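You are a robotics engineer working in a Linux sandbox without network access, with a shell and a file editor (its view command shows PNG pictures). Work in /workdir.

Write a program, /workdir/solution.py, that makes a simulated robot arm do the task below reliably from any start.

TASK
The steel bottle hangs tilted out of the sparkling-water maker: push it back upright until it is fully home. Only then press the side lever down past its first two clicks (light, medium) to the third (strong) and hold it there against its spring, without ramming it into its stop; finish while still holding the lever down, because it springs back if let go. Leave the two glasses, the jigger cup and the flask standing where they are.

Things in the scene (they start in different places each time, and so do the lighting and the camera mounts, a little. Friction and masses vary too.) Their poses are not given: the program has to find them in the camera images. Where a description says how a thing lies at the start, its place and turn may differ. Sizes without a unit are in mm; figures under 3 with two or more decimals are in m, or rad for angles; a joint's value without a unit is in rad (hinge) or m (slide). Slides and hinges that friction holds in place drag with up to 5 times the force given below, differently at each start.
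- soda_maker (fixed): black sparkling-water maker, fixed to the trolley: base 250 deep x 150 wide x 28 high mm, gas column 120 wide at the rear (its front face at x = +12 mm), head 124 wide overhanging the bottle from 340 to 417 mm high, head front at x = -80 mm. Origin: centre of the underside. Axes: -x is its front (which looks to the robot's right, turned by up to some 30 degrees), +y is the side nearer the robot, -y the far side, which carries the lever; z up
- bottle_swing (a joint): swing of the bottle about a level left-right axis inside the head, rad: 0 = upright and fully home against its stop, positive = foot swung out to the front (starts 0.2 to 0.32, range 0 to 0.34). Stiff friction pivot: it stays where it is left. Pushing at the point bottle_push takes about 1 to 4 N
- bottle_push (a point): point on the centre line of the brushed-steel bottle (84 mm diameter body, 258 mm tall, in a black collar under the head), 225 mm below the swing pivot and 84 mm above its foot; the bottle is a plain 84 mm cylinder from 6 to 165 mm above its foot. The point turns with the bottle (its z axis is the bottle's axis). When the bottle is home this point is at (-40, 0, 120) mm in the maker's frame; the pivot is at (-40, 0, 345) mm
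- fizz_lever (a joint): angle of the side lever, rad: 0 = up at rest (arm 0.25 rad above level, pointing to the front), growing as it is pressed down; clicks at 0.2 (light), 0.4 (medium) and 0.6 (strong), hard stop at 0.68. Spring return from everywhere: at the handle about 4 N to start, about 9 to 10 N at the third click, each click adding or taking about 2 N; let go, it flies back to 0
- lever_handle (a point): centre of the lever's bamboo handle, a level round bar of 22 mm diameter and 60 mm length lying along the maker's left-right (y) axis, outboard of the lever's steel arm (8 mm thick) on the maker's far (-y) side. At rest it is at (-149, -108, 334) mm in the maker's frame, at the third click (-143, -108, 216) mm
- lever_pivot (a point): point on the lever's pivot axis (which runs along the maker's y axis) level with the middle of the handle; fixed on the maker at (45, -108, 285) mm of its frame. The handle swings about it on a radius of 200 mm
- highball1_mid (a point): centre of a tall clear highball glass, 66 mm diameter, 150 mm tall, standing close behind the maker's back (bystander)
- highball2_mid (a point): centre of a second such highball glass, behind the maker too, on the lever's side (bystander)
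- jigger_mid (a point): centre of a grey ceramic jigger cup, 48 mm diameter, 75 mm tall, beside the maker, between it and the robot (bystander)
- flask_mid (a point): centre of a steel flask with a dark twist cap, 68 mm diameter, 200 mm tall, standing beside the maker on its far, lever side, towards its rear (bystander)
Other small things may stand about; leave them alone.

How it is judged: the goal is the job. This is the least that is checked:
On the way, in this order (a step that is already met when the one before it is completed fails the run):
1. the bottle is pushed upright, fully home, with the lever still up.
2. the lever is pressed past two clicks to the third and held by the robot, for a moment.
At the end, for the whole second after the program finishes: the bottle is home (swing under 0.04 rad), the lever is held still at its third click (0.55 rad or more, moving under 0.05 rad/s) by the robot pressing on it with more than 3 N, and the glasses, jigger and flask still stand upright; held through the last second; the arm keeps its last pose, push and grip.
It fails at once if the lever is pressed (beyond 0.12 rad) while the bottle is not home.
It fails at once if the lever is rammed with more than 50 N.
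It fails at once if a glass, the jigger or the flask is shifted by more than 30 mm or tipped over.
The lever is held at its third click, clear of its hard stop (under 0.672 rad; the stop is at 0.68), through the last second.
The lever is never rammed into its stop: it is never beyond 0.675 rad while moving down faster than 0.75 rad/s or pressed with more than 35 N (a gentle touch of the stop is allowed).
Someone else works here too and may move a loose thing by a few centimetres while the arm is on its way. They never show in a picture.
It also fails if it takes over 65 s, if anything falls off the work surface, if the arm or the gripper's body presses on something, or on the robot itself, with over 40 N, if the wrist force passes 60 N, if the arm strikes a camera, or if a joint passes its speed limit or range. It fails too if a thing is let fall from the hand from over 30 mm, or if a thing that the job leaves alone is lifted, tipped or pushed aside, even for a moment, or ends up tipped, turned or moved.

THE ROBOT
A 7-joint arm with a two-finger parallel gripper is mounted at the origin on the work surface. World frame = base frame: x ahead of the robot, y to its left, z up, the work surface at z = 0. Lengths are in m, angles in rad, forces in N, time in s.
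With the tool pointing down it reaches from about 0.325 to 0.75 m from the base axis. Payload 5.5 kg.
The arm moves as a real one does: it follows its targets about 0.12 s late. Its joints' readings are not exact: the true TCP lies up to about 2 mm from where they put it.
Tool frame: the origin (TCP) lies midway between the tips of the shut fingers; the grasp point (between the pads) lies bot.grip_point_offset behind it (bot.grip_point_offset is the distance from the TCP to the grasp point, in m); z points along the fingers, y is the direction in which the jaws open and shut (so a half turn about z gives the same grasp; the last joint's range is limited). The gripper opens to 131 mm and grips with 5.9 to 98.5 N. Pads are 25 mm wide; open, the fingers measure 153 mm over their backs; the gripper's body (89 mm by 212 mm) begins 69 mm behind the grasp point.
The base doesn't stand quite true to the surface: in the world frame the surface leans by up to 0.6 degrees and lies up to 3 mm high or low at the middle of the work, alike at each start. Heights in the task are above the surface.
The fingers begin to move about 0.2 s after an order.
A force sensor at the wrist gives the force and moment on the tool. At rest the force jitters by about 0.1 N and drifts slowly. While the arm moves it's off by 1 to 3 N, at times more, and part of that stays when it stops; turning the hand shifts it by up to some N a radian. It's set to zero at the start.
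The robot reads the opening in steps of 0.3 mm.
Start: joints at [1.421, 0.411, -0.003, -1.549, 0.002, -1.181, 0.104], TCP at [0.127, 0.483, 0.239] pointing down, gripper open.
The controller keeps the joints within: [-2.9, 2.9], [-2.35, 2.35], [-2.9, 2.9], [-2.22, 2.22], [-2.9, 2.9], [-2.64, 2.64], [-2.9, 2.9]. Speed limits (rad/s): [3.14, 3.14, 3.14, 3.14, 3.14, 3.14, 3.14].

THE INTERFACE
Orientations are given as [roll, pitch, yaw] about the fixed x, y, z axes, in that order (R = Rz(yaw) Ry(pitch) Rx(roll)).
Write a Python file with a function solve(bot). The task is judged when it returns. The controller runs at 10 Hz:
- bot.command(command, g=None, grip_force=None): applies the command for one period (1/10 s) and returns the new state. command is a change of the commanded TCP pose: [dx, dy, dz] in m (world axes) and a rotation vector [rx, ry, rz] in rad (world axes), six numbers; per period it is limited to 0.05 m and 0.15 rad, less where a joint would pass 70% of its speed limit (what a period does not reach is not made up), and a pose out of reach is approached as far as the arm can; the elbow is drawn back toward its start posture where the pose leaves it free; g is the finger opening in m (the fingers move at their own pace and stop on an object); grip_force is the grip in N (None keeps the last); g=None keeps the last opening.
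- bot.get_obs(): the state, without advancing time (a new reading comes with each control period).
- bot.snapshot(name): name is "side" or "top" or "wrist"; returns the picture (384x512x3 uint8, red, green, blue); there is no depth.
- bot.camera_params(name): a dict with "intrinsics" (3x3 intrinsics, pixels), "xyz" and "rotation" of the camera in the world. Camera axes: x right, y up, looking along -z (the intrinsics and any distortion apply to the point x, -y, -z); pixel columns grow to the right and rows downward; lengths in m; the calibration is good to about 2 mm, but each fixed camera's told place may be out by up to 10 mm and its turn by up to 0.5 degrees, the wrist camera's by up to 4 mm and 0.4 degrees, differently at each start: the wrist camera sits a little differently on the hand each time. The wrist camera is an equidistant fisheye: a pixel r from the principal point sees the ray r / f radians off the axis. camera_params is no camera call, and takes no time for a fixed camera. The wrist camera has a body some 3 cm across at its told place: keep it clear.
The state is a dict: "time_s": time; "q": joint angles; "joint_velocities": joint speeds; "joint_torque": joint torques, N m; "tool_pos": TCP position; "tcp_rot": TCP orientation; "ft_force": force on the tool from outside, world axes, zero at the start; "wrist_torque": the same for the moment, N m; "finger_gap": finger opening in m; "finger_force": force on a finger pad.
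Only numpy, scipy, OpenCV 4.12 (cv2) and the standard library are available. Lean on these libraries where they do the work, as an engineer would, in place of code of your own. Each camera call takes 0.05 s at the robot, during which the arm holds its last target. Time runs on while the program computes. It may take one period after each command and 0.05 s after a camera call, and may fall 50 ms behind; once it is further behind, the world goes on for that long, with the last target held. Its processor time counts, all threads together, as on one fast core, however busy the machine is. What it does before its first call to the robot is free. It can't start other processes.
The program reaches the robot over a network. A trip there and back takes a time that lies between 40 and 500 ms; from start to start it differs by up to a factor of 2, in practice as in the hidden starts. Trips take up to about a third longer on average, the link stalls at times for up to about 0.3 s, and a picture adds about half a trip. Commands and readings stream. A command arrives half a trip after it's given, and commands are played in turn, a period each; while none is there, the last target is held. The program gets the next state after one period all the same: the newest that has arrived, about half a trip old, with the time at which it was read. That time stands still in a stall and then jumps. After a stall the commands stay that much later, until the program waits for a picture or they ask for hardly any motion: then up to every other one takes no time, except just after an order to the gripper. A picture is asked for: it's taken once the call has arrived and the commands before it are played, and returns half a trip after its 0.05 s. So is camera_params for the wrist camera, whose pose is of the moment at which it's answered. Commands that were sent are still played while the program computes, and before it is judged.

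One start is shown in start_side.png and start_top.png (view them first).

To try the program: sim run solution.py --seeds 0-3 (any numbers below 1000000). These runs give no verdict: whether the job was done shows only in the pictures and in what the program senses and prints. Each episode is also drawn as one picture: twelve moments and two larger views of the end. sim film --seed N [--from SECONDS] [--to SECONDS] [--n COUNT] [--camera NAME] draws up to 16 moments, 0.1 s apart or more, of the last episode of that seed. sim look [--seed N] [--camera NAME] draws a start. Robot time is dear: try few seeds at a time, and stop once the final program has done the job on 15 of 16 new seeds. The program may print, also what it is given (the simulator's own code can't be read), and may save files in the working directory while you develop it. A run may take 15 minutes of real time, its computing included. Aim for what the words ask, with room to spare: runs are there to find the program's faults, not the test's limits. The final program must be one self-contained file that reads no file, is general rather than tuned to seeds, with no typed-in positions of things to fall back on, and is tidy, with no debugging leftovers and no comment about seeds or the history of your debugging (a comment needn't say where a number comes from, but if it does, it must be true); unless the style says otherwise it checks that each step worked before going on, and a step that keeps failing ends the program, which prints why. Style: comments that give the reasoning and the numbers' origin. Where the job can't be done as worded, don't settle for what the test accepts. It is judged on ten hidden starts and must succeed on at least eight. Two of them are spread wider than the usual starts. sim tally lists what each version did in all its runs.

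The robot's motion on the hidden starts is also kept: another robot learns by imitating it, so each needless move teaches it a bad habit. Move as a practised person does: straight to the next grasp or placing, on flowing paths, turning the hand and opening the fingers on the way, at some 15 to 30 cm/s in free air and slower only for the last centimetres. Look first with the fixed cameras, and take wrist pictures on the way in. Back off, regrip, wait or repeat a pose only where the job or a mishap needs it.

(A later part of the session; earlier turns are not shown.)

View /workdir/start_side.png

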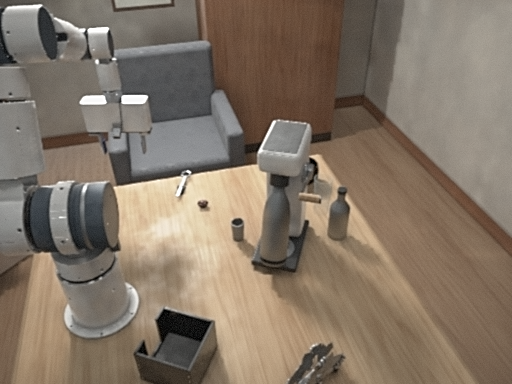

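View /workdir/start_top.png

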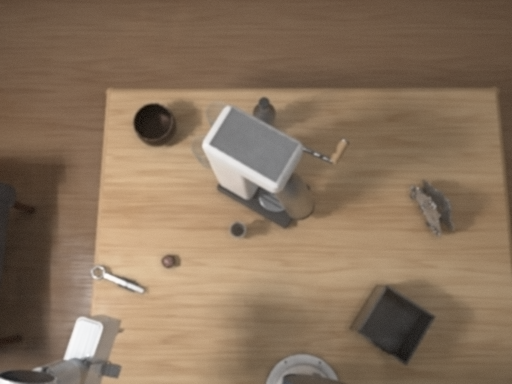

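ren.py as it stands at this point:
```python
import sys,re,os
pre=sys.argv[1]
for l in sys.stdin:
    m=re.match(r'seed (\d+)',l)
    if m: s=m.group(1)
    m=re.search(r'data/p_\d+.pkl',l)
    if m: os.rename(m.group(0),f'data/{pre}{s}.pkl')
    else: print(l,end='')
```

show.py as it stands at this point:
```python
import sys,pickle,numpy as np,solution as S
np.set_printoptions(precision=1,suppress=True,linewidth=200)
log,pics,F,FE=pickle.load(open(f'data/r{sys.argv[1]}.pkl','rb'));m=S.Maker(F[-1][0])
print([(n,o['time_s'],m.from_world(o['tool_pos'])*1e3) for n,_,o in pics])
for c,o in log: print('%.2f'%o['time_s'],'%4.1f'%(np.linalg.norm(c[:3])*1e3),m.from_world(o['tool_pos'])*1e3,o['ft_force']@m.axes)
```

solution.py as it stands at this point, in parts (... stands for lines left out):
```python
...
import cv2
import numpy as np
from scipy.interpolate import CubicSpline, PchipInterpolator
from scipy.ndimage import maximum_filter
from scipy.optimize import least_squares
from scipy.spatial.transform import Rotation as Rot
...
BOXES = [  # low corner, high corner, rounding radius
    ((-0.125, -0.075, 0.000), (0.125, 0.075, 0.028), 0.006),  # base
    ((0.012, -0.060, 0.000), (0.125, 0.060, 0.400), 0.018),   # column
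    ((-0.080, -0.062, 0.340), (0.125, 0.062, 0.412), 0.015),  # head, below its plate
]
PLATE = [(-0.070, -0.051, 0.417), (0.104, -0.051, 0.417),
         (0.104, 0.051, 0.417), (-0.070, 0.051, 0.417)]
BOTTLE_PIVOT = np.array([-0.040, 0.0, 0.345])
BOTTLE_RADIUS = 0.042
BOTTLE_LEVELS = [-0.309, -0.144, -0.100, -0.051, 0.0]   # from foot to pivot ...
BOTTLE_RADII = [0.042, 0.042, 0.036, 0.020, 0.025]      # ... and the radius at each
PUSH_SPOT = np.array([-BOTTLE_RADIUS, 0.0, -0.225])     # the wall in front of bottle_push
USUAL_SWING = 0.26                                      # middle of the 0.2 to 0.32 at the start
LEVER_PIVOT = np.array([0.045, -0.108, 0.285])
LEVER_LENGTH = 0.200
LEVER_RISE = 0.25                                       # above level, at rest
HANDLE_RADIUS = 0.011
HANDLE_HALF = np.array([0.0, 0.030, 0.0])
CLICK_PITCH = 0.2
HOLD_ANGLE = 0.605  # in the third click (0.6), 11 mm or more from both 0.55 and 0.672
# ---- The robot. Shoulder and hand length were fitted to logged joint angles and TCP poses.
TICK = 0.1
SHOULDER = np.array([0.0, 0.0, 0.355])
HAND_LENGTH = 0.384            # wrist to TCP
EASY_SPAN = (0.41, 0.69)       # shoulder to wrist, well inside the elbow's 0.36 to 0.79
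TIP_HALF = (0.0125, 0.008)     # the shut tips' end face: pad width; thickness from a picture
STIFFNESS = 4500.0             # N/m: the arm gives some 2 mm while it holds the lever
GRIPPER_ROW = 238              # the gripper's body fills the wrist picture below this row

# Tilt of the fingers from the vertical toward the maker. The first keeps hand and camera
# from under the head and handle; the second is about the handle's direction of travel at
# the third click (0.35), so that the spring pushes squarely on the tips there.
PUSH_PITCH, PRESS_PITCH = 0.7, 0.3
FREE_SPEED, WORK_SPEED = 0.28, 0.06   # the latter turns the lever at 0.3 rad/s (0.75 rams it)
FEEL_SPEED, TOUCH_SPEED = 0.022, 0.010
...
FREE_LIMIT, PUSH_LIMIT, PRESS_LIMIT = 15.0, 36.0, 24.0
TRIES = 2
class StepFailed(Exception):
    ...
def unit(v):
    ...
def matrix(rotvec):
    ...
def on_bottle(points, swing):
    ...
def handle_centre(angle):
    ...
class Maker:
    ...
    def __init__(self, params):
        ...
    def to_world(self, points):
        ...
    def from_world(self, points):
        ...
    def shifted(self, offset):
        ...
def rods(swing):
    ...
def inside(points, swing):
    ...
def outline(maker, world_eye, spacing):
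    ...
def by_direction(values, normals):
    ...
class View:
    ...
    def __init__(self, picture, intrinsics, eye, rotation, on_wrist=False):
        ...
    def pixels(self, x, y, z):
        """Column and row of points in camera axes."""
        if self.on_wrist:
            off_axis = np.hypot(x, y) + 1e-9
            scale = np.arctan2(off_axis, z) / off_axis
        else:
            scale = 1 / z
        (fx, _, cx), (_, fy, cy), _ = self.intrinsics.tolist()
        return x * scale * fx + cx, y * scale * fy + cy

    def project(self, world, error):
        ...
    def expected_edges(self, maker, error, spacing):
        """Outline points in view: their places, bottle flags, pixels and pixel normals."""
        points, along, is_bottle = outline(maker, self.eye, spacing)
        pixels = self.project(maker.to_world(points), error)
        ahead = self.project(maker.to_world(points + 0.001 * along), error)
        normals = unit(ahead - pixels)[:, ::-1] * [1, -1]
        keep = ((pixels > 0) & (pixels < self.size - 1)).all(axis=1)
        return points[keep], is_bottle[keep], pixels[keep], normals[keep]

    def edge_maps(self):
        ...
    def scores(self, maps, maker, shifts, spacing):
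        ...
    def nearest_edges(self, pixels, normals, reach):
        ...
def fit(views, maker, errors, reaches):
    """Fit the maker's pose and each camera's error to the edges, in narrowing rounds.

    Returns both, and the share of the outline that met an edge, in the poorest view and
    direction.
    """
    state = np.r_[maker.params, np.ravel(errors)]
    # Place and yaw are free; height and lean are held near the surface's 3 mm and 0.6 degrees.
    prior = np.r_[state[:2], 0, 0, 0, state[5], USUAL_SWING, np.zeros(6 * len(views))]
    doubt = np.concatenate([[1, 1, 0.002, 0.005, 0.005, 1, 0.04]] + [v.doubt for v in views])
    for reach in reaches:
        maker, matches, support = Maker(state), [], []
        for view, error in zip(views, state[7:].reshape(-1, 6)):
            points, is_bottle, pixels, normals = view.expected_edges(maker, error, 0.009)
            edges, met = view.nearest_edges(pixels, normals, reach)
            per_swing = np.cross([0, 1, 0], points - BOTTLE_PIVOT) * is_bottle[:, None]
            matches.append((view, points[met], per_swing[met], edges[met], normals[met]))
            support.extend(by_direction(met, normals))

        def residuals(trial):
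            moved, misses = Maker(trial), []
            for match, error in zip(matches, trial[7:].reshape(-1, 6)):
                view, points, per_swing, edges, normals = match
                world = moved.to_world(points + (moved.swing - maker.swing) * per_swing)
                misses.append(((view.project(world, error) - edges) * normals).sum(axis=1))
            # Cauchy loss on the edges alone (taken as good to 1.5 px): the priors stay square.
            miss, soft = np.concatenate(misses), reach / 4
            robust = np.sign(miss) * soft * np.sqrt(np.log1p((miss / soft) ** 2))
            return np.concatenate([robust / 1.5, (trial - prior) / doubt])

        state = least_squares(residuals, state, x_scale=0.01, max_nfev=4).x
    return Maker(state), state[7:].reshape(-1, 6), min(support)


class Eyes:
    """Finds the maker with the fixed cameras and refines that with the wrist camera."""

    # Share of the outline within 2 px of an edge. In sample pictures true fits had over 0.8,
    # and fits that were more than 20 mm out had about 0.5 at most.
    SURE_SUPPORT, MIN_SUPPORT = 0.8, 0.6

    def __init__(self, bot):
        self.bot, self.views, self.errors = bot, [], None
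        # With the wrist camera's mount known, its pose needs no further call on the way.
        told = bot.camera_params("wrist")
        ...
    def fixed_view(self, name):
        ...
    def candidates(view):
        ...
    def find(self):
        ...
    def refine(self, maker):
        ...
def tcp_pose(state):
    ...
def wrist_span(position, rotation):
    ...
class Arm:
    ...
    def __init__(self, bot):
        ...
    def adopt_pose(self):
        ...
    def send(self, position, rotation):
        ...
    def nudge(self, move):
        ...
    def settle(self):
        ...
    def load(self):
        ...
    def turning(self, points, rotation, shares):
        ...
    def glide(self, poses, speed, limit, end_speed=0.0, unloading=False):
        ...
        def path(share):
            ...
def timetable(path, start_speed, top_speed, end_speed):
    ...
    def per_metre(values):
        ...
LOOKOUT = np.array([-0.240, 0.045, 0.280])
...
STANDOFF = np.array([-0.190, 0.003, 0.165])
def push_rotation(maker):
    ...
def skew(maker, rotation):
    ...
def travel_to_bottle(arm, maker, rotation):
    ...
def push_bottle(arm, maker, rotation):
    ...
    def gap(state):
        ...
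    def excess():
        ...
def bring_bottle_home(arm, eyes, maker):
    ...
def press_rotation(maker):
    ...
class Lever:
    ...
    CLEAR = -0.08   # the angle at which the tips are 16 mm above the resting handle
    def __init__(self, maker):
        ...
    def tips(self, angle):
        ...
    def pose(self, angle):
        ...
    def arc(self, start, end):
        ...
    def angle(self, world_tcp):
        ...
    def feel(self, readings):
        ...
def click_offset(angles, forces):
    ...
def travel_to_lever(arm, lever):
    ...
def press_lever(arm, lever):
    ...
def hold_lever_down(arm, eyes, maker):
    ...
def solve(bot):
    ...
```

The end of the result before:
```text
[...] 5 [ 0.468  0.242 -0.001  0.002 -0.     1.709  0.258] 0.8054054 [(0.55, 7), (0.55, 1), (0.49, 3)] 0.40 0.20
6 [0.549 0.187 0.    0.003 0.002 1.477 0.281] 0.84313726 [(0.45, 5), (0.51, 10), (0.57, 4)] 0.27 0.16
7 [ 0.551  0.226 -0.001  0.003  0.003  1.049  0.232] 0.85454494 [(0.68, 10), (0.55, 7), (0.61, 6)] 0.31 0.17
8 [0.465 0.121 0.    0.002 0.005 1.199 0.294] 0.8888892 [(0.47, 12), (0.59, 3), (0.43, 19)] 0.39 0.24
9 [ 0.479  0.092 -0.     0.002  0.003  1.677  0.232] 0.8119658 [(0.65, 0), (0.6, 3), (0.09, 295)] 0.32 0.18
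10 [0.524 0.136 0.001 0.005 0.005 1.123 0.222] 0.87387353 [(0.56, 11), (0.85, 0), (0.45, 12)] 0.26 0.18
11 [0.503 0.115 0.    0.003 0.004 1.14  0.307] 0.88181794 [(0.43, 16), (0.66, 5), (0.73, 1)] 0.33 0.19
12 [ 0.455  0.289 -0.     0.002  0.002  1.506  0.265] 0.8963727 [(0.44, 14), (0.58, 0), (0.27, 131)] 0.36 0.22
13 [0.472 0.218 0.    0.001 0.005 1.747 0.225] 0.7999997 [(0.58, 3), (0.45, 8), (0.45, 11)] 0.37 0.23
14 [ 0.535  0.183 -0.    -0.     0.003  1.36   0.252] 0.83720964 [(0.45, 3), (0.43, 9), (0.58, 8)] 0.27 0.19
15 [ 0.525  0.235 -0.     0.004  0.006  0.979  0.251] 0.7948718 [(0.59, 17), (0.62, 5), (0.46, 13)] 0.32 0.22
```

```bash
cd /workdir; python3 - <<'E'
s=open('solution.py').read()
def R(a,b):
    global s
    assert s.count(a)==1,a
    s=s.replace(a,b)
R('''In sample pictures true fits had over 0.8,
    # and fits that were more than 20 mm out had about 0.5 at most.
    SURE_SUPPORT, MIN_SUPPORT = 0.8, 0.6''','''In sample pictures true fits mostly had
    # 0.75 or more, and fits that were 20 mm or more out had under 0.4.
    SURE_SUPPORT, MIN_SUPPORT = 0.75, 0.5''')
R('''below this row
''','''below this row,
FINGER_BOX = ((226, 210), (276, 240))   # and the shut fingers fill this box of pixels
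''')
R('''        return points[keep], is''','''        if self.on_wrist:
            keep &= ((pixels < FINGER_BOX[0]) | (pixels > FINGER_BOX[1])).any(axis=1)
        return points[keep], is''')
open('solution.py','w').write(s)
E
OMP_NUM_THREADS=1 python3 t4.py 0 2 8 13 100 103 105; OMP_NUM_THREADS=1 python3 t3.py | grep -v 'failed\|^Lever\|^Bottle'; sim run solution.py --seeds 103,200-204
```

```text
0 sup 0.87 0.88 t 0.26 vs fixed [-3.14  5.26 -0.46] vs run [-0.31  0.19  0.17] pert max 3.3 minsup 0.87
2 sup 0.89 0.90 t 0.28 vs fixed [-6.01  7.95 -2.3 ] vs run [-0.16  0.    0.13] pert max 3.5 minsup 0.90
8 sup 0.88 0.88 t 0.26 vs fixed [ 2.54  7.17 -0.48] vs run [-0.06 -0.07  0.05] pert max 3.5 minsup 0.88
13 sup 0.80 0.73 t 0.31 vs fixed [-2.03  4.57 -0.53] vs run [-1.09  0.08  0.46] pert max 3.4 minsup 0.73
100 sup 0.91 0.89 t 0.32 vs fixed [ 4.42  2.03 -1.23] vs run [-0.24 -0.03  0.11] pert max 3.1 minsup 0.88
103 sup 0.83 0.82 t 0.35 vs fixed [-10.38  -2.88  -2.01] vs run [-16.58   0.15  -2.77] pert max 3.2 minsup 0.81
old wrong fit support 0.28571433
105 sup 0.86 0.88 t 0.33 vs fixed [-3.93  4.83 -0.76] vs run [ 0.28  0.04 -0.02] pert max 3.1 minsup 0.87
-- ok
t 12.8 peak 22
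-- stiff
t 13.3 peak 40
-- early
t 12.1 peak 23
-- jam
Stopped the bottle would not go home, so the lever was left alone
t 12.6 peak 29
-- jam2
Stopped the bottle would not go home, so the lever was left alone
t 11.0 peak 61
-- nostop
Stopped the bottle would not go home, so the lever was left alone
t 17.7 peak 3
-- nolever
Stopped the lever could not be held at its third click
t 21.2 peak 22
-- hard
Stopped the lever could not be held at its third click
t 15.6 peak 26
[[1.3 0.9 0.2 0.3 0.4 9.  0.6 2.8 0.4 1.1 0.5 0.5 0.3 0.3 0.5 0.3]
 [4.  0.5 1.6 1.5 1.4 9.6 1.2 5.2 1.4 1.3 1.7 1.4 2.4 1.3 1.6 1.3]
 [9.4 8.8 5.9 2.7 9.1 6.5 7.6 4.  5.5 1.9 2.2 4.6 3.  2.3 9.8 6.5]]
seed 103: ran (15.7 s, 0.51 s of it while the program computed)
  peaks (forces smoothed over 0.04 s; joint_speed as a share of its limit): {'wrist_N': 30.83, 'joint_speed': 0.37}
  printed:
    Bottle home: its stop was felt -3.2 mm from where it was expected.
    Lever held at the third click: 0.603 rad, 8.6 N.
seed 200: ran (14.97 s, 0.47 s of it while the program computed)
  peaks (forces smoothed over 0.04 s; joint_speed as a share of its limit): {'wrist_N': 22.27, 'joint_speed': 0.44}
  printed:
    Bottle home: its stop was felt -5.5 mm from where it was expected.
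    Lever held at the third click: 0.608 rad, 9.4 N.
seed 201: ran (15.6 s, 0.42 s of it while the program computed)
  peaks (forces smoothed over 0.04 s; joint_speed as a share of its limit): {'wrist_N': 24.82, 'joint_speed': 0.38}
  printed:
    Bottle home: its stop was felt -2.2 mm from where it was expected.
    Lever held at the third click: 0.600 rad, 8.0 N.
seed 202: ran (16.04 s, 0.45 s of it while the program computed)
  peaks (forces smoothed over 0.04 s; joint_speed as a share of its limit): {'wrist_N': 19.86, 'joint_speed': 0.35}
  printed:
    Bottle home: its stop was felt -0.2 mm from where it was expected.
    Lever held at the third click: 0.604 rad, 10.0 N.
seed 203: ran (15.31 s, 0.51 s of it while the program computed)
  peaks (forces smoothed over 0.04 s; joint_speed as a share of its limit): {'wrist_N': 23.57, 'joint_speed': 0.57}
  printed:
    Bottle home: its stop was felt -2.9 mm from where it was expected.
    Lever held at the third click: 0.612 rad, 10.5 N.
seed 204: ran (14.87 s, 0.4 s of it while the program computed)
  peaks (forces smoothed over 0.04 s; joint_speed as a share of its limit): {'wrist_N': 20.58, 'joint_speed': 0.52}
  printed:
    Bottle home: its stop was felt -1.7 mm from where it was expected.
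    Lever held at the third click: 0.610 rad, 8.7 N.
seed 103 drawn, picture: /workdir/pics/film_40_103.png
seed 200 drawn, picture: /workdir/pics/film_40_200.png
seed 201 drawn, picture: /workdir/pics/film_40_201.png
seed 202 drawn, picture: /workdir/pics/film_40_202.png
seed 203 drawn, picture: /workdir/pics/film_40_203.png
seed 204 drawn, picture: /workdir/pics/film_40_204.png
6 run
```

```bash
cd /workdir; sim run solution.py --seeds 205-210 | grep -v 'drawn\|printed'; sim run solution.py --seeds 211-215 | grep -v 'drawn\|printed'; python3 - <<'E'
import cv2,glob,numpy as np
F=[cv2.imread(glob.glob(f'pics/film_*_{s}.png')[0]) for s in range(200,216)]
t=[np.hstack([cv2.resize(f[:225,:300],(300,225)),f[450:675,900:],cv2.resize(f[675:],(600,225),interpolation=cv2.INTER_AREA)]) for f in F]
cv2.imwrite('pics/z.png',np.hstack([np.vstack(t[:8]),np.vstack(t[8:])]))
E
sim tally
```

View /workdir/pics/z.png

```text
seed 205: ran (15.26 s, 0.43 s of it while the program computed)
  peaks (forces smoothed over 0.04 s; joint_speed as a share of its limit): {'wrist_N': 20.07, 'joint_speed': 0.38}
    Bottle home: its stop was felt -2.8 mm from where it was expected.
    Lever held at the third click: 0.603 rad, 8.8 N.
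seed 206: ran (15.96 s, 0.69 s of it while the program computed)
  peaks (forces smoothed over 0.04 s; joint_speed as a share of its limit): {'wrist_N': 19.48, 'joint_speed': 0.37}
    Bottle home: its stop was felt -2.9 mm from where it was expected.
    Lever held at the third click: 0.606 rad, 7.6 N.
seed 207: ran (15.37 s, 0.53 s of it while the program computed)
  peaks (forces smoothed over 0.04 s; joint_speed as a share of its limit): {'wrist_N': 18.93, 'joint_speed': 0.4}
    Bottle home: its stop was felt -1.7 mm from where it was expected.
    Lever held at the third click: 0.608 rad, 9.8 N.
seed 208: ran (15.49 s, 0.51 s of it while the program computed)
  peaks (forces smoothed over 0.04 s; joint_speed as a share of its limit): {'wrist_N': 17.99, 'joint_speed': 0.38}
    Bottle home: its stop was felt -1.0 mm from where it was expected.
    Lever held at the third click: 0.601 rad, 9.2 N.
seed 209: ran (16.48 s, 0.49 s of it while the program computed)
  peaks (forces smoothed over 0.04 s; joint_speed as a share of its limit): {'wrist_N': 41.76, 'joint_speed': 0.61}
    Bottle home: its stop was felt +0.6 mm from where it was expected.
    Lever held at the third click: 0.612 rad, 9.6 N.
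seed 210: ran (15.8 s, 0.36 s of it while the program computed)
  peaks (forces smoothed over 0.04 s; joint_speed as a share of its limit): {'wrist_N': 22.17, 'joint_speed': 0.49}
    Bottle home: its stop was felt +2.2 mm from where it was expected.
    Lever held at the third click: 0.612 rad, 9.5 N.
6 run
seed 211: ran (16.63 s, 0.62 s of it while the program computed)
  peaks (forces smoothed over 0.04 s; joint_speed as a share of its limit): {'wrist_N': 34.49, 'joint_speed': 0.45}
    Bottle home: its stop was felt -1.8 mm from where it was expected.
    Lever held at the third click: 0.608 rad, 8.7 N.
seed 212: ran (16.11 s, 0.71 s of it while the program computed)
  peaks (forces smoothed over 0.04 s; joint_speed as a share of its limit): {'wrist_N': 18.86, 'joint_speed': 0.37}
    Bottle home: its stop was felt +0.7 mm from where it was expected.
    Lever held at the third click: 0.609 rad, 9.6 N.
seed 213: ran (15.76 s, 0.57 s of it while the program computed)
  peaks (forces smoothed over 0.04 s; joint_speed as a share of its limit): {'wrist_N': 19.25, 'joint_speed': 0.4}
    Bottle home: its stop was felt +0.3 mm from where it was expected.
    Lever held at the third click: 0.607 rad, 9.7 N.
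seed 214: ran (15.34 s, 0.72 s of it while the program computed)
  peaks (forces smoothed over 0.04 s; joint_speed as a share of its limit): {'wrist_N': 22.99, 'joint_speed': 0.43}
    Bottle home: its stop was felt -1.2 mm from where it was expected.
    Lever held at the third click: 0.605 rad, 9.7 N.
seed 215: ran (15.32 s, 0.44 s of it while the program computed)
  peaks (forces smoothed over 0.04 s; joint_speed as a share of its limit): {'wrist_N': 17.07, 'joint_speed': 0.37}
    Bottle home: its stop was felt -3.1 mm from where it was expected.
    Lever held at the third click: 0.608 rad, 9.7 N.
5 run
version 1, probe.py: 4 runs, on seeds 0-3; peak wrist force 0 N, highest fall 0 mm, largest shift of a thing to be left alone 0 mm
version 2, probe.py: 12 runs, on seeds 4-15; peak wrist force 0 N, highest fall 0 mm, largest shift of a thing to be left alone 0 mm
version 3, probe2.py: 1 runs, on seeds 6; peak wrist force 31 N, highest fall 0 mm, largest shift of a thing to be left alone 0 mm
version 4, logged.py: 4 runs, on seeds 2,8,12,15; peak wrist force 30 N, highest fall 0 mm, largest shift of a thing to be left alone 0 mm
version 5, logged.py: 4 runs, on seeds 0,2,8,13; peak wrist force 38 N, highest fall 0 mm, largest shift of a thing to be left alone 0 mm
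version 6, solution.py: 6 runs, on seeds 100-105; peak wrist force 60 N, highest fall 0 mm, largest shift of a thing to be left alone 0 mm
version 7, logged.py: 3 runs, on seeds 100,103,105; peak wrist force 60 N, highest fall 0 mm, largest shift of a thing to be left alone 0 mm
version 8, solution.py as it stands: 17 runs, on seeds 103,200-215; peak wrist force 42 N, highest fall 0 mm, largest shift of a thing to be left alone 0 mm
```

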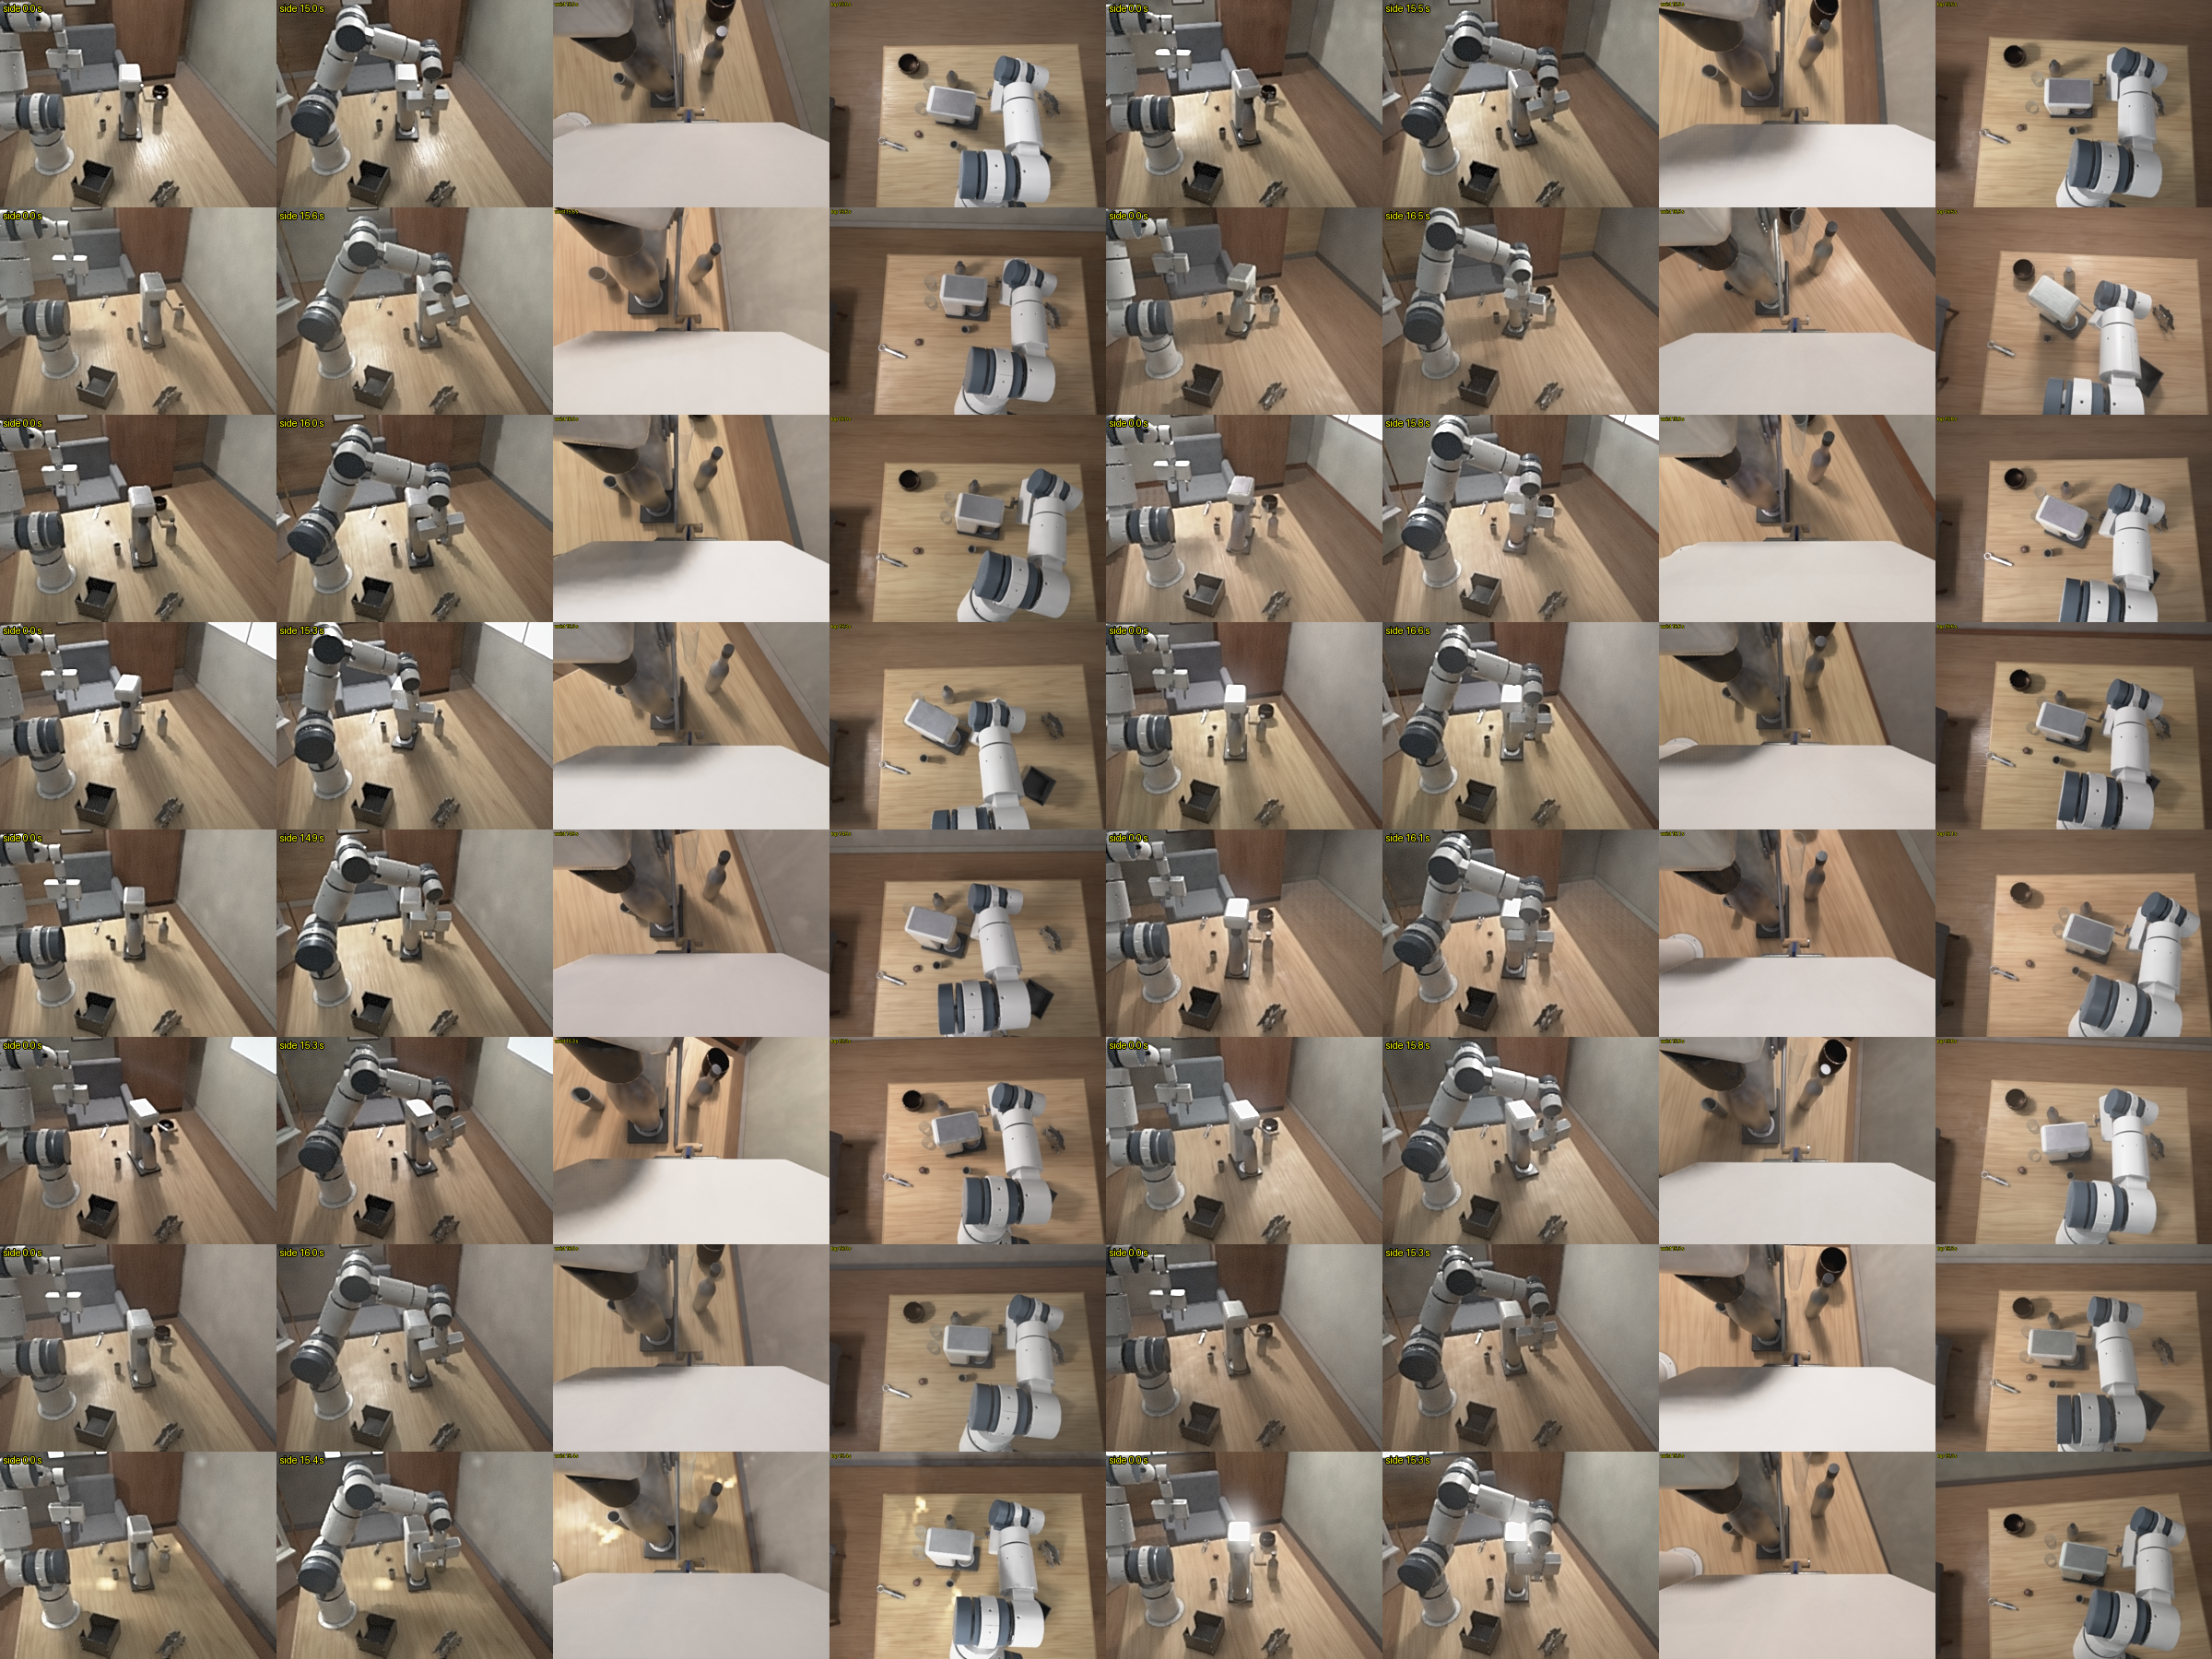

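```bash
cd /workdir; cat solution.py wrap.txt > logged.py; sim run logged.py --seeds 209 | python3 ren.py r; python3 show.py 209 | awk '$1>7 && $1<10.8'
```

```text
seed 209: ran (16.38 s, 0.63 s of it while the program computed)
  peaks (forces smoothed over 0.04 s; joint_speed as a share of its limit): {'wrist_N': 36.66, 'joint_speed': 0.61}
  printed:
    fit [0.521, 0.1964, -0.0001, 0.0005, 0.0029, 1.0, 0.2279] 0.82
    fit [0.5117, 0.2035, 0.0002, 0.0015, 0.0047, 1.0042, 0.2246] 0.83
    Bottle home: its stop was felt +0.6 mm from where it was expected.
    click offset 0.0015
    click offset 0.0000
    Lever held at the third click: 0.614 rad, 9.6 N.
seed 209 drawn, picture: /workdir/pics/film_52_209.png
1 run
7.09  5.7 [-166.3   -2.7  139. ] [-0.5 -0.6 -0.1]
7.18  5.7 [-161.5   -3.   136. ] [ 0.7  0.8 -0.6]
7.28  5.7 [-156.3   -3.1  133.4] [-0.7 -0.3 -0.1]
7.38  5.7 [-151.    -3.   130.6] [-0.8 -0.2  0.3]
7.48  5.7 [-145.8   -2.9  128. ] [-0.2  0.1  0.2]
7.57  5.1 [-141.7   -3.   125.9] [-0.2 -0.2  0.4]
7.69  3.9 [-136.1   -3.4  123.1] [-2.9  0.1  1.2]
7.78  2.7 [-131.8   -3.4  121.4] [-3.   1.4  1.9]
7.88  1.4 [-125.7   -3.4  119.2] [-3.   0.4  2.1]
7.99  2.1 [-120.2   -3.3  117.5] [-3.2 -0.1  0.3]
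8.09  1.9 [-116.3   -3.3  116.3] [-3.8 -1.1  0.1]
8.19  1.6 [-113.2   -3.2  115.4] [-4.1 -2.7  0.2]
8.28  1.4 [-110.9   -3.   114.8] [-4.2 -4.1 -0.3]
8.39  1.5 [-107.8   -2.8  114. ] [-4.2 -4.9 -0.6]
8.48  1.5 [-105.8   -2.8  113.4] [-5.  -5.1 -0.2]
8.58  1.2 [-103.9   -2.6  112.9] [-4.3 -5.6  1.4]
8.68  1.3 [-102.4   -2.1  112.3] [-3.1 -5.   2.2]
8.78  1.2 [-101.    -1.6  111.7] [-3.6 -4.8  2.6]
8.89  1.1 [-99.5  -1.3 111. ] [-4.1 -4.4  2.4]
8.99  1.0 [-98.3  -1.2 110.8] [-4.  -4.3  2.4]
9.08  1.0 [-97.2  -1.3 110.5] [-4.  -4.1  2. ]
9.19  1.0 [-95.9  -1.2 110.2] [-3.9 -4.   2.7]
9.29  1.0 [-94.8  -1.2 110. ] [-3.7 -3.9  2.9]
9.38  1.0 [-93.9  -1.2 109.8] [-3.4 -3.9  3.2]
9.48  1.0 [-92.9  -1.2 109.6] [-4.3 -4.1  3. ]
9.57  1.0 [-92.2  -1.3 109.4] [-6.3 -4.2  4.5]
9.69  0.7 [-92.   -1.3 109.1] [-11.4  -3.4   9.5]
9.78  3.5 [-91.9  -1.3 109. ] [-15.7  -2.7  13.7]
9.88  9.2 [-91.7  -1.3 108.8] [-21.3  -2.4  18.9]
9.99 14.9 [-91.6  -1.4 108.6] [-26.4  -1.9  24. ]
10.09 20.6 [-91.6  -1.4 108.7] [-24.   -1.9  21.4]
10.19 25.8 [-92.4  -1.5 109.4] [-2.4 -1.8  1.3]
10.28 26.8 [-97.    0.5 112.7] [0.3 0.6 1.2]
10.39 26.8 [-111.    -0.1  120.1] [ 0.4 -0.4 -0.4]
10.48 26.8 [-130.3   -4.4  128.9] [1.1 1.3 0.8]
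10.59 26.8 [-154.3   -6.5  142.1] [-0.6  0.7 -1.4]
10.68 26.8 [-172.3  -12.8  156.9] [-1.9  0.8 -0.2]
10.78 26.8 [-188.8  -22.3  176.1] [-0.8  1.4  2. ]
```

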